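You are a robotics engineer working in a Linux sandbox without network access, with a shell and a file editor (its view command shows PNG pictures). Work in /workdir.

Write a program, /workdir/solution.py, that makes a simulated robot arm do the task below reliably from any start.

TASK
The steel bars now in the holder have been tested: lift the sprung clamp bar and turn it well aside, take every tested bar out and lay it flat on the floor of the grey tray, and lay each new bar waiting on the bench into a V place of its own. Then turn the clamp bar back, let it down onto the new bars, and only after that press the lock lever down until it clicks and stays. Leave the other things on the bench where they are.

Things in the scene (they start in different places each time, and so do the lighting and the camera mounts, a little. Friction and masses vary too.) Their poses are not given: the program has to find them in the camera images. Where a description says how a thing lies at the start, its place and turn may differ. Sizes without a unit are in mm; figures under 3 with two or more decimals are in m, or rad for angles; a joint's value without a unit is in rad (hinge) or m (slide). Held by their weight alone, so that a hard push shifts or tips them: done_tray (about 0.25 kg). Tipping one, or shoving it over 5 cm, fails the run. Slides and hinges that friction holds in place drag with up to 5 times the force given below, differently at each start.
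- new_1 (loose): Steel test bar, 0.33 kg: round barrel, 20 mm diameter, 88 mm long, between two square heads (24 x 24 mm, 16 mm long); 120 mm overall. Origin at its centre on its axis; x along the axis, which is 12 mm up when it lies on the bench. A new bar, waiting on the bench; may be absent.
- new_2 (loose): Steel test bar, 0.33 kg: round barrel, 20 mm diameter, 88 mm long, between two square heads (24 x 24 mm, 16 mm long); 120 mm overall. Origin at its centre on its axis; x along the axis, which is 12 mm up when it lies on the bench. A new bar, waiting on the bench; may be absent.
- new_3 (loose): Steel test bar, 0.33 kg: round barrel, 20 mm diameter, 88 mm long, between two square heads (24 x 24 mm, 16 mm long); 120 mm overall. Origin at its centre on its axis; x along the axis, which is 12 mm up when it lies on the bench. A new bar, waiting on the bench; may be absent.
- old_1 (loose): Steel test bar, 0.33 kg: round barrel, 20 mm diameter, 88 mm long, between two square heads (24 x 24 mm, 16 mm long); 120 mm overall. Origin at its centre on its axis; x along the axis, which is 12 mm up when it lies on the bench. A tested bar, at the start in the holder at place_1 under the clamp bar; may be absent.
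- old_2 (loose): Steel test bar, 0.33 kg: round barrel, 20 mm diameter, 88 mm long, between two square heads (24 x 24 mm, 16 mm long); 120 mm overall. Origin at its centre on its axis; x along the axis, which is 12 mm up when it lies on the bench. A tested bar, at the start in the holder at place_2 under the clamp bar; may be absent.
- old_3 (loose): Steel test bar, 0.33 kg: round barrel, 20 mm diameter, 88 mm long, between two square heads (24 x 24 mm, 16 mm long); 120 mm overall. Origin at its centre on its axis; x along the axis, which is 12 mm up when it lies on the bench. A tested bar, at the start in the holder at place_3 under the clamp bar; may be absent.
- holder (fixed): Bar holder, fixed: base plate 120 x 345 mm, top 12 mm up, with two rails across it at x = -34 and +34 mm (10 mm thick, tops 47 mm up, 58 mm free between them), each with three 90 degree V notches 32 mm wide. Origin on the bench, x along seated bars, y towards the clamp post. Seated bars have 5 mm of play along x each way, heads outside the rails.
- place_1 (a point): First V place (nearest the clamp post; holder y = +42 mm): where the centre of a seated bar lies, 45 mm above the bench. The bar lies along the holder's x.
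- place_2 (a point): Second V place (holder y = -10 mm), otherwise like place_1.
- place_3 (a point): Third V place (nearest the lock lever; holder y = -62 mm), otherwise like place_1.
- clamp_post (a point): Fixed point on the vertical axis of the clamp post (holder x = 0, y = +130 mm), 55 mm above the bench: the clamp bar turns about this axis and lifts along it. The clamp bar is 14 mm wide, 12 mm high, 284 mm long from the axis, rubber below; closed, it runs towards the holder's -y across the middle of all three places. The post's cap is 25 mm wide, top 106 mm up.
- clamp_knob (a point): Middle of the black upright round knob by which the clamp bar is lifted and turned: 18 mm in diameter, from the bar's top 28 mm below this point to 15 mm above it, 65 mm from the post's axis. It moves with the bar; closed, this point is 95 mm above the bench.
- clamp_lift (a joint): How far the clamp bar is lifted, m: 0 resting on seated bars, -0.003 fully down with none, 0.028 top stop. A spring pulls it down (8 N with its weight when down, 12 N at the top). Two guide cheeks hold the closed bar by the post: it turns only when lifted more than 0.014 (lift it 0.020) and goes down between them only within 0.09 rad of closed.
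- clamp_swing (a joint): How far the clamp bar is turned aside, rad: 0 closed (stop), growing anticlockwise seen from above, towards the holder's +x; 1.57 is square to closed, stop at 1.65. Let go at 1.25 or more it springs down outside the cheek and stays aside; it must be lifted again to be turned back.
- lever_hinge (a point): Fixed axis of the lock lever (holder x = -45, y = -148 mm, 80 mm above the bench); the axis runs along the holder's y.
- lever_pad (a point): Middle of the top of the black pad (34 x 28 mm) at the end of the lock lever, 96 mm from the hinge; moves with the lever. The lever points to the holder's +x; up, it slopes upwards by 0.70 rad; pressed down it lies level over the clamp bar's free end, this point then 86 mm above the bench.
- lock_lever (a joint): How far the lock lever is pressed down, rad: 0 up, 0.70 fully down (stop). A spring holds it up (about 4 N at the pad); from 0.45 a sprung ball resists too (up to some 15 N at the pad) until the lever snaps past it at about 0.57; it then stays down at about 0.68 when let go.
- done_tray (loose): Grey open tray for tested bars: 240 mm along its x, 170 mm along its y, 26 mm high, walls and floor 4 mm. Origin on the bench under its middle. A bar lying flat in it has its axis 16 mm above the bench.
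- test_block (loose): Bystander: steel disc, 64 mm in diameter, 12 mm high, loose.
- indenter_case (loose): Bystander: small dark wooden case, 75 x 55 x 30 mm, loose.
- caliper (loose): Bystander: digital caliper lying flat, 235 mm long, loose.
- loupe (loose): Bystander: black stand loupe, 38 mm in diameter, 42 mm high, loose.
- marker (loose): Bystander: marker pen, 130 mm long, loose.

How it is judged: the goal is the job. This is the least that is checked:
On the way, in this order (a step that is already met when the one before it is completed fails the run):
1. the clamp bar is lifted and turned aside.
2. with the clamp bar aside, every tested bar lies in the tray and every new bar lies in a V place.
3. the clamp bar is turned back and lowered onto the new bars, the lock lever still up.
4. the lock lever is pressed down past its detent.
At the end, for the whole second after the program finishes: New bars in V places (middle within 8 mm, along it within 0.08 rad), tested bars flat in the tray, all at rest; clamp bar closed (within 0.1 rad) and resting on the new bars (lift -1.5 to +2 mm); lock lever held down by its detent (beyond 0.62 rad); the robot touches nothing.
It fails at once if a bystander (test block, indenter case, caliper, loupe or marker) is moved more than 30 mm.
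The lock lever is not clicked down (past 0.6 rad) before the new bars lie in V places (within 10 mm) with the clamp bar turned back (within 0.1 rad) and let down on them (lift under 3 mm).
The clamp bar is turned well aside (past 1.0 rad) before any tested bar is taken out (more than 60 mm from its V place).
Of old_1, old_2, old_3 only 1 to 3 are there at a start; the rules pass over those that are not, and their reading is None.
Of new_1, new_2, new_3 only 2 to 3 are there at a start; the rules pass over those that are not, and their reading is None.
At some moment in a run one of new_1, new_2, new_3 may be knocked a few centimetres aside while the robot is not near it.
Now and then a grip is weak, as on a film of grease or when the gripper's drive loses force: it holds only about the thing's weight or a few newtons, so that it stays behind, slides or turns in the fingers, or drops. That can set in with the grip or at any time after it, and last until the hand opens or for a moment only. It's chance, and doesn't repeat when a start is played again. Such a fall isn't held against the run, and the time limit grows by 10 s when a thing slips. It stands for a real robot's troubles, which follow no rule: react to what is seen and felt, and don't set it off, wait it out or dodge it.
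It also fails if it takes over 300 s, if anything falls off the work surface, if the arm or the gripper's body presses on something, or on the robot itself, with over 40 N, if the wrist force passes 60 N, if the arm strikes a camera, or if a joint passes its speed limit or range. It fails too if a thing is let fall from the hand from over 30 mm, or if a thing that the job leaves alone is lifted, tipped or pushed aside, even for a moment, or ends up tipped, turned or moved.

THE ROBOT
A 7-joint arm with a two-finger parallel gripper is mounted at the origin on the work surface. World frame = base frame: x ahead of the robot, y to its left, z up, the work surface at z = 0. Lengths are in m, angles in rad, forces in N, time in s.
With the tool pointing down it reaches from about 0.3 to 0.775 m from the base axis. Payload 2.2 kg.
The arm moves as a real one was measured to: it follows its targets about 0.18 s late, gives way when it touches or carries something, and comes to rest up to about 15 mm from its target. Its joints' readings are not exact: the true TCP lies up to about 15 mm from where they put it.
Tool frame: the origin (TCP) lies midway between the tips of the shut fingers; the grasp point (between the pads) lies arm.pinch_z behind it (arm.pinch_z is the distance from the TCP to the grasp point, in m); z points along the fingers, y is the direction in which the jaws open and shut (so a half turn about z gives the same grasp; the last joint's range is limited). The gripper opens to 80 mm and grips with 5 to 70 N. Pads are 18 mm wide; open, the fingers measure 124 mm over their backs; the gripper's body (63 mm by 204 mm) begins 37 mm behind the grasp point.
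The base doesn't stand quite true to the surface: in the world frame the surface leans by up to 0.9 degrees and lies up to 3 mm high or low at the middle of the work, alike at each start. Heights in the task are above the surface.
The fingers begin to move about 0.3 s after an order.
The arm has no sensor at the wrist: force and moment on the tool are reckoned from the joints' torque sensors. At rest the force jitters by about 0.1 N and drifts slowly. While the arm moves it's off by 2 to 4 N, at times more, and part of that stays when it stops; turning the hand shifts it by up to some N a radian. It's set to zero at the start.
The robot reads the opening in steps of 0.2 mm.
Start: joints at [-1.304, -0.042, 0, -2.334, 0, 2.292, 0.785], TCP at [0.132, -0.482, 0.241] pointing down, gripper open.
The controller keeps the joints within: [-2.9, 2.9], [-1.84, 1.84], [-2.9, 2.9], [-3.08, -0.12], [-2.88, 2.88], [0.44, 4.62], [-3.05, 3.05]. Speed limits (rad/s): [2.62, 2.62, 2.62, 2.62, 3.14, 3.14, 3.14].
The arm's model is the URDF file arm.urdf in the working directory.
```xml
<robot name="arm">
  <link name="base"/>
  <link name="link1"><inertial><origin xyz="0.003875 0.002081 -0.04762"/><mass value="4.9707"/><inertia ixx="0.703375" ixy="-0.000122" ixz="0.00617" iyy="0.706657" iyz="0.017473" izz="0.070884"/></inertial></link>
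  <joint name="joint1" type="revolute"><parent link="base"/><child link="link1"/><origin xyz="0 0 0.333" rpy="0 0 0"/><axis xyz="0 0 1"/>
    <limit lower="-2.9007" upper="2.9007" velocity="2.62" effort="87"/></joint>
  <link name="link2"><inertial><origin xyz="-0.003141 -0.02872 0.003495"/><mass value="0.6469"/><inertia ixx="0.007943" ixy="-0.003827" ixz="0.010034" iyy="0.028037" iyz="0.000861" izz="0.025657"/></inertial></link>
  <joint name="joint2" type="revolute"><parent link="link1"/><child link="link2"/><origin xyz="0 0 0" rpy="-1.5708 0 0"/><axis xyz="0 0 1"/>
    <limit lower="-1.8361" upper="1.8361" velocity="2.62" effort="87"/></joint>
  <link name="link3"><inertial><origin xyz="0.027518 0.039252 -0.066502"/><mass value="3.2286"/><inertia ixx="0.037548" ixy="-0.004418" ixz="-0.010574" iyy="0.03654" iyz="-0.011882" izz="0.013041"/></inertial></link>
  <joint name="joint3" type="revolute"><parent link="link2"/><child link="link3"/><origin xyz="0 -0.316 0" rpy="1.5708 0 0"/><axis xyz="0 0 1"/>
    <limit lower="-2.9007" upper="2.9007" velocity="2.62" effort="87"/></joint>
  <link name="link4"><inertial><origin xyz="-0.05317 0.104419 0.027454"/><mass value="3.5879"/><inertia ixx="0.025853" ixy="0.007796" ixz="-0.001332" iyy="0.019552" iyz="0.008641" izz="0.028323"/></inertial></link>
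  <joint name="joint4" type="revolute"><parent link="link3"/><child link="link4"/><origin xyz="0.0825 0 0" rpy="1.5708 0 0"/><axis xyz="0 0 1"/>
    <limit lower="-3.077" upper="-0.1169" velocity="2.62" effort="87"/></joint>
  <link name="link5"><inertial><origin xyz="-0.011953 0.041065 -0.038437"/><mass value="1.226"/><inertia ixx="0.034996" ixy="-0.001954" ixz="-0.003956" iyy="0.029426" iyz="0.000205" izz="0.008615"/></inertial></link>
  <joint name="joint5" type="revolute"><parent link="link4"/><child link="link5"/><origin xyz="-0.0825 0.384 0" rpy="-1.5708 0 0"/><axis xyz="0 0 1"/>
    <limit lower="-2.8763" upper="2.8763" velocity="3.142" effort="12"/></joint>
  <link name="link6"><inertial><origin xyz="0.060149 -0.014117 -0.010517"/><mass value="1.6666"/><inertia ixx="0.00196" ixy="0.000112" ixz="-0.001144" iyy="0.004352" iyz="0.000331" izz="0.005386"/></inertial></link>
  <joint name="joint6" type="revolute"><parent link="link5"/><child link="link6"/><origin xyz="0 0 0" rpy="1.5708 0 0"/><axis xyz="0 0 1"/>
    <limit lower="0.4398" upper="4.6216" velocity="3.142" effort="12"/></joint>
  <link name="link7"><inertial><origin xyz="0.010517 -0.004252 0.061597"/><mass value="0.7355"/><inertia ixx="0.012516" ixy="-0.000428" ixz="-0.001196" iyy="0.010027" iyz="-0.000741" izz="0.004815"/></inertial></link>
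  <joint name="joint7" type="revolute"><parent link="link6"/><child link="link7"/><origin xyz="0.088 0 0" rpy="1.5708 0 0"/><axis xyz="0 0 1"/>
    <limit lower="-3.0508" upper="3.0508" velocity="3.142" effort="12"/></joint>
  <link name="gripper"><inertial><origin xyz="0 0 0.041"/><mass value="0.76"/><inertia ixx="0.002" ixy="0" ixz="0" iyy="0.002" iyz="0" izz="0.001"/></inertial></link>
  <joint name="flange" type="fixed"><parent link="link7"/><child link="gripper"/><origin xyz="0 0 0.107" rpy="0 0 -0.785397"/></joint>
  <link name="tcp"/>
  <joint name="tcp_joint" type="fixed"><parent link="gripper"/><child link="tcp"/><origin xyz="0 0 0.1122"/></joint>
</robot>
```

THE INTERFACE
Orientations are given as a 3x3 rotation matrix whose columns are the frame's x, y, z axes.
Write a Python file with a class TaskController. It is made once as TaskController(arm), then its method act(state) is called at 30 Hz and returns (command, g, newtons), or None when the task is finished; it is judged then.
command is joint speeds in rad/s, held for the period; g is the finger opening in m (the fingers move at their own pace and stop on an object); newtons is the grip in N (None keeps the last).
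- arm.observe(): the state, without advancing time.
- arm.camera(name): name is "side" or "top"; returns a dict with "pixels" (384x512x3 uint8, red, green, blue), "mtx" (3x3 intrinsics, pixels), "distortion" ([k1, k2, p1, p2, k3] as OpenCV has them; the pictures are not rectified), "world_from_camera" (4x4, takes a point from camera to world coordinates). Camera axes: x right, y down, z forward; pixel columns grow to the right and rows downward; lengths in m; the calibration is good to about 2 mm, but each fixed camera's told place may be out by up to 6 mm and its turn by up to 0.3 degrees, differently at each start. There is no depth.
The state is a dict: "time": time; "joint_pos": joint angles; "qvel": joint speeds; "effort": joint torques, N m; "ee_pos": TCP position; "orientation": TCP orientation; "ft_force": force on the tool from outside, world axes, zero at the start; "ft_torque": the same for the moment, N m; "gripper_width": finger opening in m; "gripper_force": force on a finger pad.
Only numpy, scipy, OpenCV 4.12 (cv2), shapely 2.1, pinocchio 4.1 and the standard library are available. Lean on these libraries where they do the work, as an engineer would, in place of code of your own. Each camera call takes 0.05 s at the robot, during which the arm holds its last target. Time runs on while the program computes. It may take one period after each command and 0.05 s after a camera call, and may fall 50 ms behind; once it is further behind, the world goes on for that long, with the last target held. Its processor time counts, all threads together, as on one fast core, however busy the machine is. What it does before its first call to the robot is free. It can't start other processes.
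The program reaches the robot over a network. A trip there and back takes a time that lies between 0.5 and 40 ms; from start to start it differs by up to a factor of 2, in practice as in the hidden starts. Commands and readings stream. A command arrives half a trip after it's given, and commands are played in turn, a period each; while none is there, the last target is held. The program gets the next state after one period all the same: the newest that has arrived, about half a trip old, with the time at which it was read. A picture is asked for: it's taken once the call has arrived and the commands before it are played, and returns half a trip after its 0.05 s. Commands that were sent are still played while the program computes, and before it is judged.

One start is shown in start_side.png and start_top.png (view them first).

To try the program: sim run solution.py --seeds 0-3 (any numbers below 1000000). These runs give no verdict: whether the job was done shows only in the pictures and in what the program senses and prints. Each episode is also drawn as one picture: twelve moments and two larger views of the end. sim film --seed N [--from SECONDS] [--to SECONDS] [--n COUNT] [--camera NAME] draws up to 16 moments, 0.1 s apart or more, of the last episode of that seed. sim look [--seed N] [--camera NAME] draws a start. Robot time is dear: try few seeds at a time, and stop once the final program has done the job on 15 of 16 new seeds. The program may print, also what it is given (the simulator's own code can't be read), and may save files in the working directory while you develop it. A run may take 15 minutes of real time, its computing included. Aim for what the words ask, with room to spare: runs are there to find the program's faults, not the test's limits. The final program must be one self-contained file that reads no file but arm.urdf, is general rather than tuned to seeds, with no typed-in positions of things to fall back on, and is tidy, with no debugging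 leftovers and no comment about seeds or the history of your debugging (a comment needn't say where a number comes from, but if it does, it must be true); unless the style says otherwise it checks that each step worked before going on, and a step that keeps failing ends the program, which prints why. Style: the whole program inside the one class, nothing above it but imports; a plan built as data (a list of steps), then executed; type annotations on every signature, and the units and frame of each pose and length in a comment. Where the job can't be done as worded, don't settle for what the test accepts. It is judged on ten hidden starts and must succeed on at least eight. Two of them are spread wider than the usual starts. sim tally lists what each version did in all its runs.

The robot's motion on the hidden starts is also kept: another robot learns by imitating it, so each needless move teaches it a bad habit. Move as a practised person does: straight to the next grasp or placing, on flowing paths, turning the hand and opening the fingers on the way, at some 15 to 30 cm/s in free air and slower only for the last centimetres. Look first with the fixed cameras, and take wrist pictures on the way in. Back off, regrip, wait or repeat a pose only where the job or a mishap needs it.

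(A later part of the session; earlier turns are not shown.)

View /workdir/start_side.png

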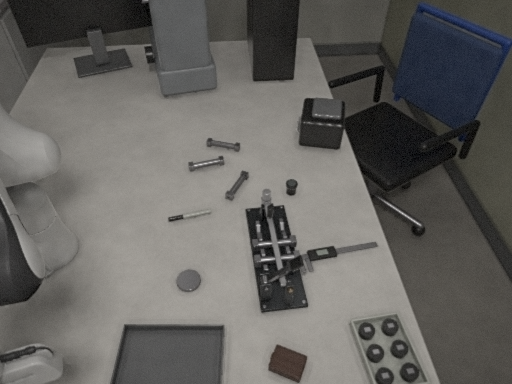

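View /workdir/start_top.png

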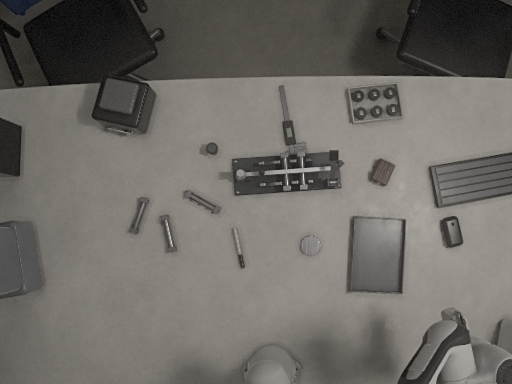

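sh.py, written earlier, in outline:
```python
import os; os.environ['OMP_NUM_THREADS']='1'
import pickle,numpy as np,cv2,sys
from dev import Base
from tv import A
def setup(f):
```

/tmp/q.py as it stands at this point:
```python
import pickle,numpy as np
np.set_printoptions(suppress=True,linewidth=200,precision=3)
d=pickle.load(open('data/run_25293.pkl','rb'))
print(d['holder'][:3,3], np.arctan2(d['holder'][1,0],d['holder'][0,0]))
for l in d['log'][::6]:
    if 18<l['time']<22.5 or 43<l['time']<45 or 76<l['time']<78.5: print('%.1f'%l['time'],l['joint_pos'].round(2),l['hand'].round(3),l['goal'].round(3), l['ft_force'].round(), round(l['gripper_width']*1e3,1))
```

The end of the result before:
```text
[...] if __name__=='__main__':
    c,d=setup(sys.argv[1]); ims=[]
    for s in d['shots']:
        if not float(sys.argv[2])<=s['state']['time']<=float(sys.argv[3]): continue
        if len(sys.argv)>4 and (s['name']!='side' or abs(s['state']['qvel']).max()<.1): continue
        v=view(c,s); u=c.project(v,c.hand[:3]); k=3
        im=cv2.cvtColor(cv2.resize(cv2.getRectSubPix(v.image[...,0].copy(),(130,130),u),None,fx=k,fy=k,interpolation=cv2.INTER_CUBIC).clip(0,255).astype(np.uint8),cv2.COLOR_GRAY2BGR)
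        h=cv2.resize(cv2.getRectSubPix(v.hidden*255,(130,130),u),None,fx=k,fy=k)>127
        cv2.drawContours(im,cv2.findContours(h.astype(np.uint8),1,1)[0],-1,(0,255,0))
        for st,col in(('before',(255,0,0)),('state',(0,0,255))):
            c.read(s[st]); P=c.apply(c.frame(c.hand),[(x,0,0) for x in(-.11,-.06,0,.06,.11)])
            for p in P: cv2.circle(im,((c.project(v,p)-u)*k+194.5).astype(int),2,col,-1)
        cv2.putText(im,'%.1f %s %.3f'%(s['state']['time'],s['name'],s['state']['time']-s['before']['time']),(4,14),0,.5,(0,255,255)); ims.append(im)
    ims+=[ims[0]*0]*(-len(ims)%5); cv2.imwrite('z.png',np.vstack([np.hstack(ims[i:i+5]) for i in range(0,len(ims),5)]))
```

```bash
cd /workdir && cat > /tmp/q.py <<'E'
from sh import *
np.set_printoptions(suppress=True,linewidth=200,precision=3)
c,d=setup('data/run_25293.pkl')
for yaw in(-1.472,1.67):
  h=np.array([0.371,-0.351,0.023,yaw,-0.55]); b=np.arctan2(h[1],h[0])
  j=np.array([b,.3,0,-2.2,0,2.5,b+np.pi/4-yaw])
  for s in np.linspace(0,1,4): j=c.solve(h*(1,1,1,1,s),j); print(j)
  print(c.strain(h))
c.swing=1.5
c.goal=np.array([0.466,-0.144,0.175,-0.8,0]); c.width=.024
c.bars[0].state='held'
g=c.destinations(c.bars[0],None)
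print([len(x) for x in g]); print(c.landing(g,np.array([-.041,-.55,.006])))
for p in g[0]: print(c.holds(p,(-.041,-.55,.006),.036,c.obstacles()))
ims=[]
for s in d['shots']:
    t=s['state']['time']
    if 47.5<t<48.2 or 70<t<70.5 or 81.5<t<82:
        c.arm=A({'state':s['state'],s['name']:s['shot']}); c.goal=s['hand']; v=c.look(s['name'])
        u=c.project(v,c.seat(1)[:3]); k=6
        im=cv2.cvtColor(cv2.resize(cv2.getRectSubPix(v.image[...,0].copy(),(80,80),u),None,fx=k,fy=k,interpolation=cv2.INTER_CUBIC).clip(0,255).astype(np.uint8),cv2.COLOR_GRAY2BGR)
        for p in c.bar_mesh(c.seat(1))[12:].reshape(-1,4): cv2.circle(im,((c.project(v,p)-u)*k+239.5).astype(int),1,(0,0,255),-1)
        ims.append(im); print(t,s['name'])
cv2.imwrite('z.png',np.vstack([np.hstack(ims[0::2]),np.hstack(ims[1::2])]))
E
PYTHONPATH=. python /tmp/q.py
```

View /workdir/z.png

```text
Traceback (most recent call last):
  File "/tmp/q.py", line 1, in <module>
    from sh import *
  File "/workdir/sh.py", line 2, in <module>
    import pickle,numpy as np,cv2,sys
ModuleNotFoundError: No module named 'cv2'
```

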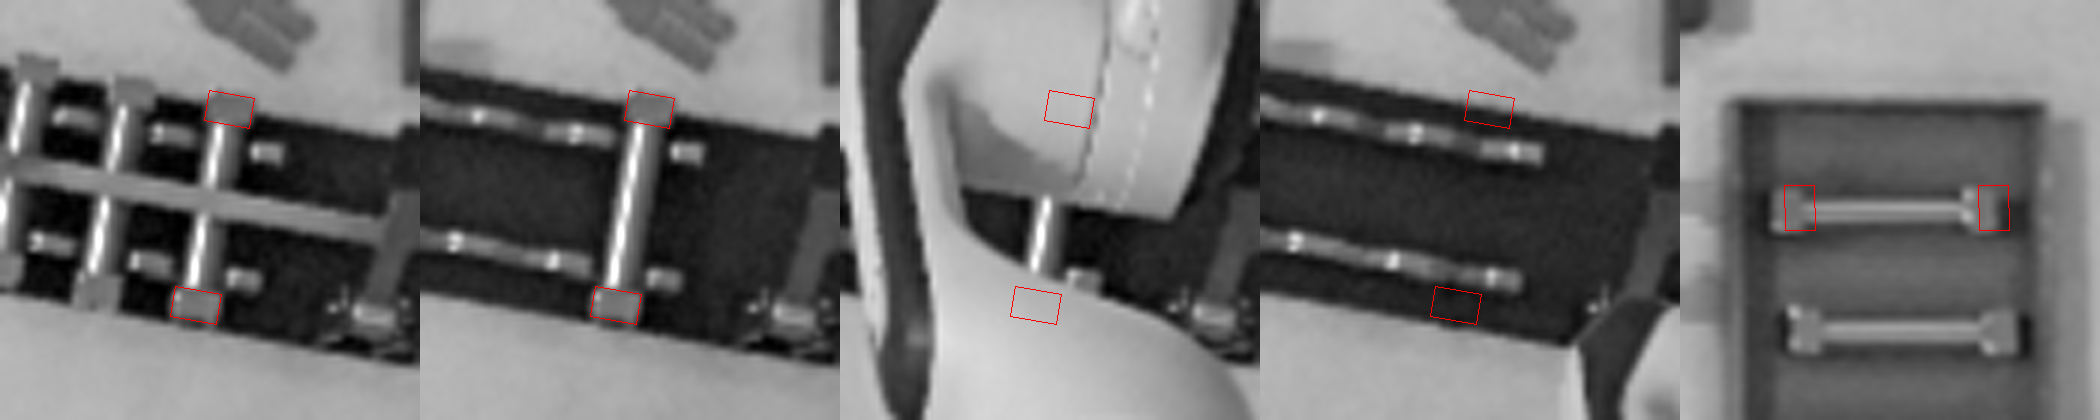

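```bash
cd /workdir && cp /tmp/q.py q.py && python q.py
```

View /workdir/z.png

```text
[-0.764  0.499  0.006 -2.33   0.02   2.839  1.479]
[-0.555  0.507 -0.197 -2.403 -0.218  3.045  1.753]
[-0.168  0.6   -0.555 -2.451 -0.336  3.238  1.997]
[ 0.138  0.767 -0.724 -2.5    0.021  3.402  1.878]
0.021465106131883946
[-0.764  0.499  0.006 -2.33   0.02   2.839 -1.663]
[-0.847  0.525  0.067 -2.227  0.181  2.612 -1.835]
[-0.862  0.576  0.049 -2.104  0.293  2.372 -1.947]
[-0.88   0.65   0.028 -1.966  0.356  2.132 -2.008]
0.35580495463294703
[2, 8, 0]
[ 0.375 -0.391  0.016 -1.472 -0.   ]
[(array([ 0.375, -0.391,  0.016, -1.472, -0.   ]), 0.0), (array([ 0.375, -0.391,  0.016,  1.67 ,  0.   ]), 0.0)]
[(array([ 0.313, -0.398,  0.016, -1.472, -0.   ]), 0.0), (array([ 0.313, -0.398,  0.016,  1.67 ,  0.   ]), 0.0)]
47.9417 top
48.0 side
70.2417 top
70.3 side
81.75 top
81.8083 side
```

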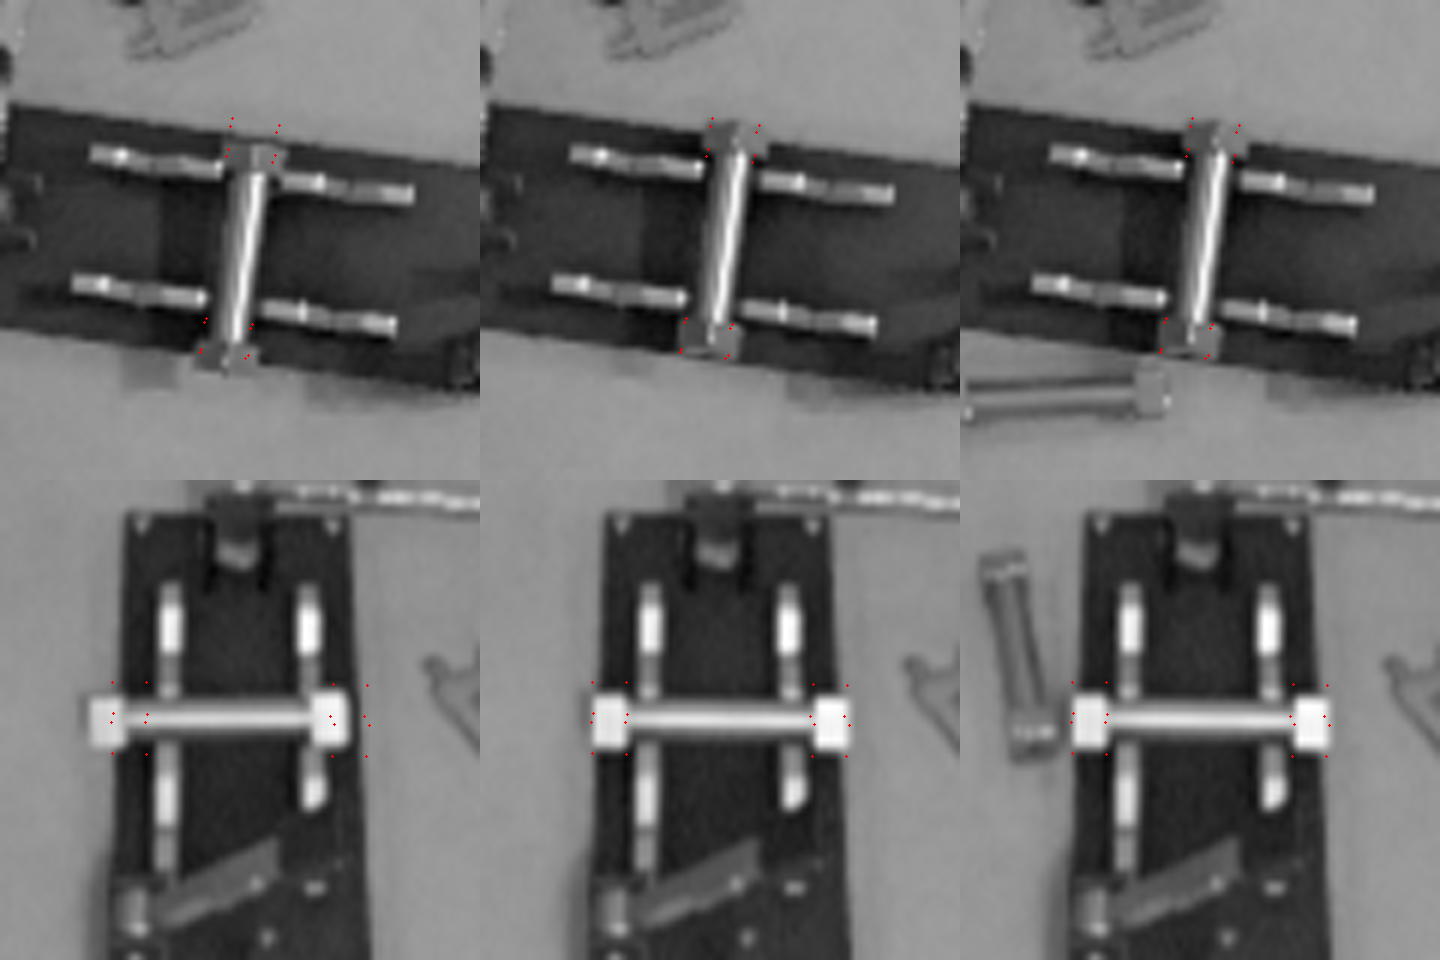

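```bash
cd /workdir && cat > q.py <<'E'
from sh import *
import pinocchio as pin
np.set_printoptions(suppress=True,linewidth=200,precision=2)
c,d=setup('data/run_25293.pkl')
def solve(self,pose,joints,w):
        wanted = (np.linalg.inv(self.bench_from_world) @ self.frame(pose - (*self.shift, 0, 0)) @ self.hand_from_tcp)
        for _ in range(3):
            pin.framesForwardKinematics(self.model, self.data, joints)
            now = self.data.oMf[self.tcp]
            error = np.r_[wanted[:3, 3] - now.translation, pin.log3(wanted[:3, :3] @ now.rotation.T)]
            jacobian = pin.computeFrameJacobian(self.model, self.data, joints, self.tcp,pin.LOCAL_WORLD_ALIGNED)
            E=np.eye(7)[[2,4]]*np.array(w[:2])[:,None]
            system = np.vstack([jacobian, E, w[2] * np.eye(7)])
            step = np.linalg.lstsq(system, np.r_[error, -E@joints, np.zeros(7)], rcond=None)[0]
            joints = np.clip(joints + step, self.model.lowerPositionLimit + 0.07,self.model.upperPositionLimit - 0.07)
        return joints,np.linalg.norm(error[:3]),np.linalg.norm(error[3:])
for w in((.02,0,.02),(.02,.02,.02),(.004,.004,.01),(.002,.002,.01),(.002,.003,.01)):
 for lean in(0,.25,.55):
  rng=np.random.default_rng(0); R=[]
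  for i in range(120):
    def rp(l):
        r=rng.uniform(.38,.66); b=rng.uniform(-1,1); return np.array([r*np.cos(b),r*np.sin(b),.02,b+np.pi/4+rng.uniform(-2.5,2.5),l])
    a,b=rp(0),rp(lean*rng.choice([-1,1]))
    br=np.arctan2(a[1],a[0]); j=np.array([br,.3,0,-2.2,0,2.5,br+np.pi/4-a[3]])
    for _ in range(10): j=solve(c,a,j,w)[0]
    n=max(10,int(np.linalg.norm((a-b)*(1,1,1,.16,.2))/.27*30)+8); v=0
    for t in np.linspace(0,1,n):
        p=a+(b-a)*t; p[2]+=.5*t*(1-t); p[:2]*=max(1,.32/np.hypot(*p[:2])); k=solve(c,p,j,w)[0]; v=max(v,(abs(k-j)*30/c.model.velocityLimit).max()); j=k
    j0=j
    for _ in range(20): j,e,er=solve(c,b,j,w)
    R.append((v,abs(j[2]),abs(j[4]),abs(j[6]),e*1e3,er*1e3,abs(j-j0).max()))
  print(w,lean,np.percentile(R,90,axis=0),np.max(R,0))
E
python q.py
```

```text
(0.02, 0, 0.02) 0 [0.57 0.   0.06 2.14 0.   0.   0.02] [1.05 0.   0.13 2.46 0.   0.   0.04]
(0.02, 0, 0.02) 0.25 [0.99 0.   1.31 2.44 0.   0.   0.06] [  2.62   0.13   2.1    2.98   0.61 250.06   0.67]
(0.02, 0, 0.02) 0.55 [ 1.7   0.03  2.47  2.87  0.27 94.63  0.02] [  3.84   0.67   2.81   2.98  20.   611.04   1.48]
(0.02, 0.02, 0.02) 0 [0.57 0.02 0.01 2.15 0.   0.02 0.01] [1.05 0.03 0.01 2.47 0.   0.03 0.01]
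(0.02, 0.02, 0.02) 0.25 [1.08 0.41 0.21 2.21 0.48 0.35 0.02] [4.06 0.6  0.25 2.75 1.12 0.43 0.13]
(0.02, 0.02, 0.02) 0.55 [2.8  0.77 0.5  2.36 1.53 0.85 0.05] [  5.45   2.18   2.48   2.98  81.75 194.94   1.3 ]
(0.004, 0.004, 0.01) 0 [0.57 0.02 0.01 2.15 0.   0.   0.04] [1.05 0.03 0.01 2.47 0.   0.   0.06]
(0.004, 0.004, 0.01) 0.25 [0.84 0.42 0.21 2.21 0.02 0.01 0.19] [2.49 0.6  0.26 2.75 0.05 0.02 1.05]
(0.004, 0.004, 0.01) 0.55 [1.55 0.78 2.22 2.37 0.13 0.09 0.29] [  6.6    1.06   2.5    2.98   0.16 103.49   1.07]
(0.002, 0.002, 0.01) 0 [0.57 0.02 0.05 2.12 0.   0.   0.11] [1.05 0.04 0.06 2.46 0.   0.   0.16]
(0.002, 0.002, 0.01) 0.25 [0.69 0.39 0.29 2.21 0.   0.   0.36] [6.45 0.58 1.82 2.73 0.07 0.03 0.91]
(0.002, 0.002, 0.01) 0.55 [1.29 0.73 2.23 2.37 0.04 0.02 0.36] [ 3.93  1.02  2.55  2.98  0.05 29.46  0.76]
(0.002, 0.003, 0.01) 0 [0.57 0.02 0.01 2.14 0.   0.   0.1 ] [1.05 0.03 0.01 2.47 0.   0.   0.13]
(0.002, 0.003, 0.01) 0.25 [0.73 0.45 0.12 2.19 0.01 0.   0.26] [2.96 0.6  0.17 2.66 0.01 0.   0.89]
(0.002, 0.003, 0.01) 0.55 [1.36 0.79 0.36 2.31 0.01 0.01 0.41] [2.84 2.08 2.48 2.85 0.09 0.08 0.89]
```

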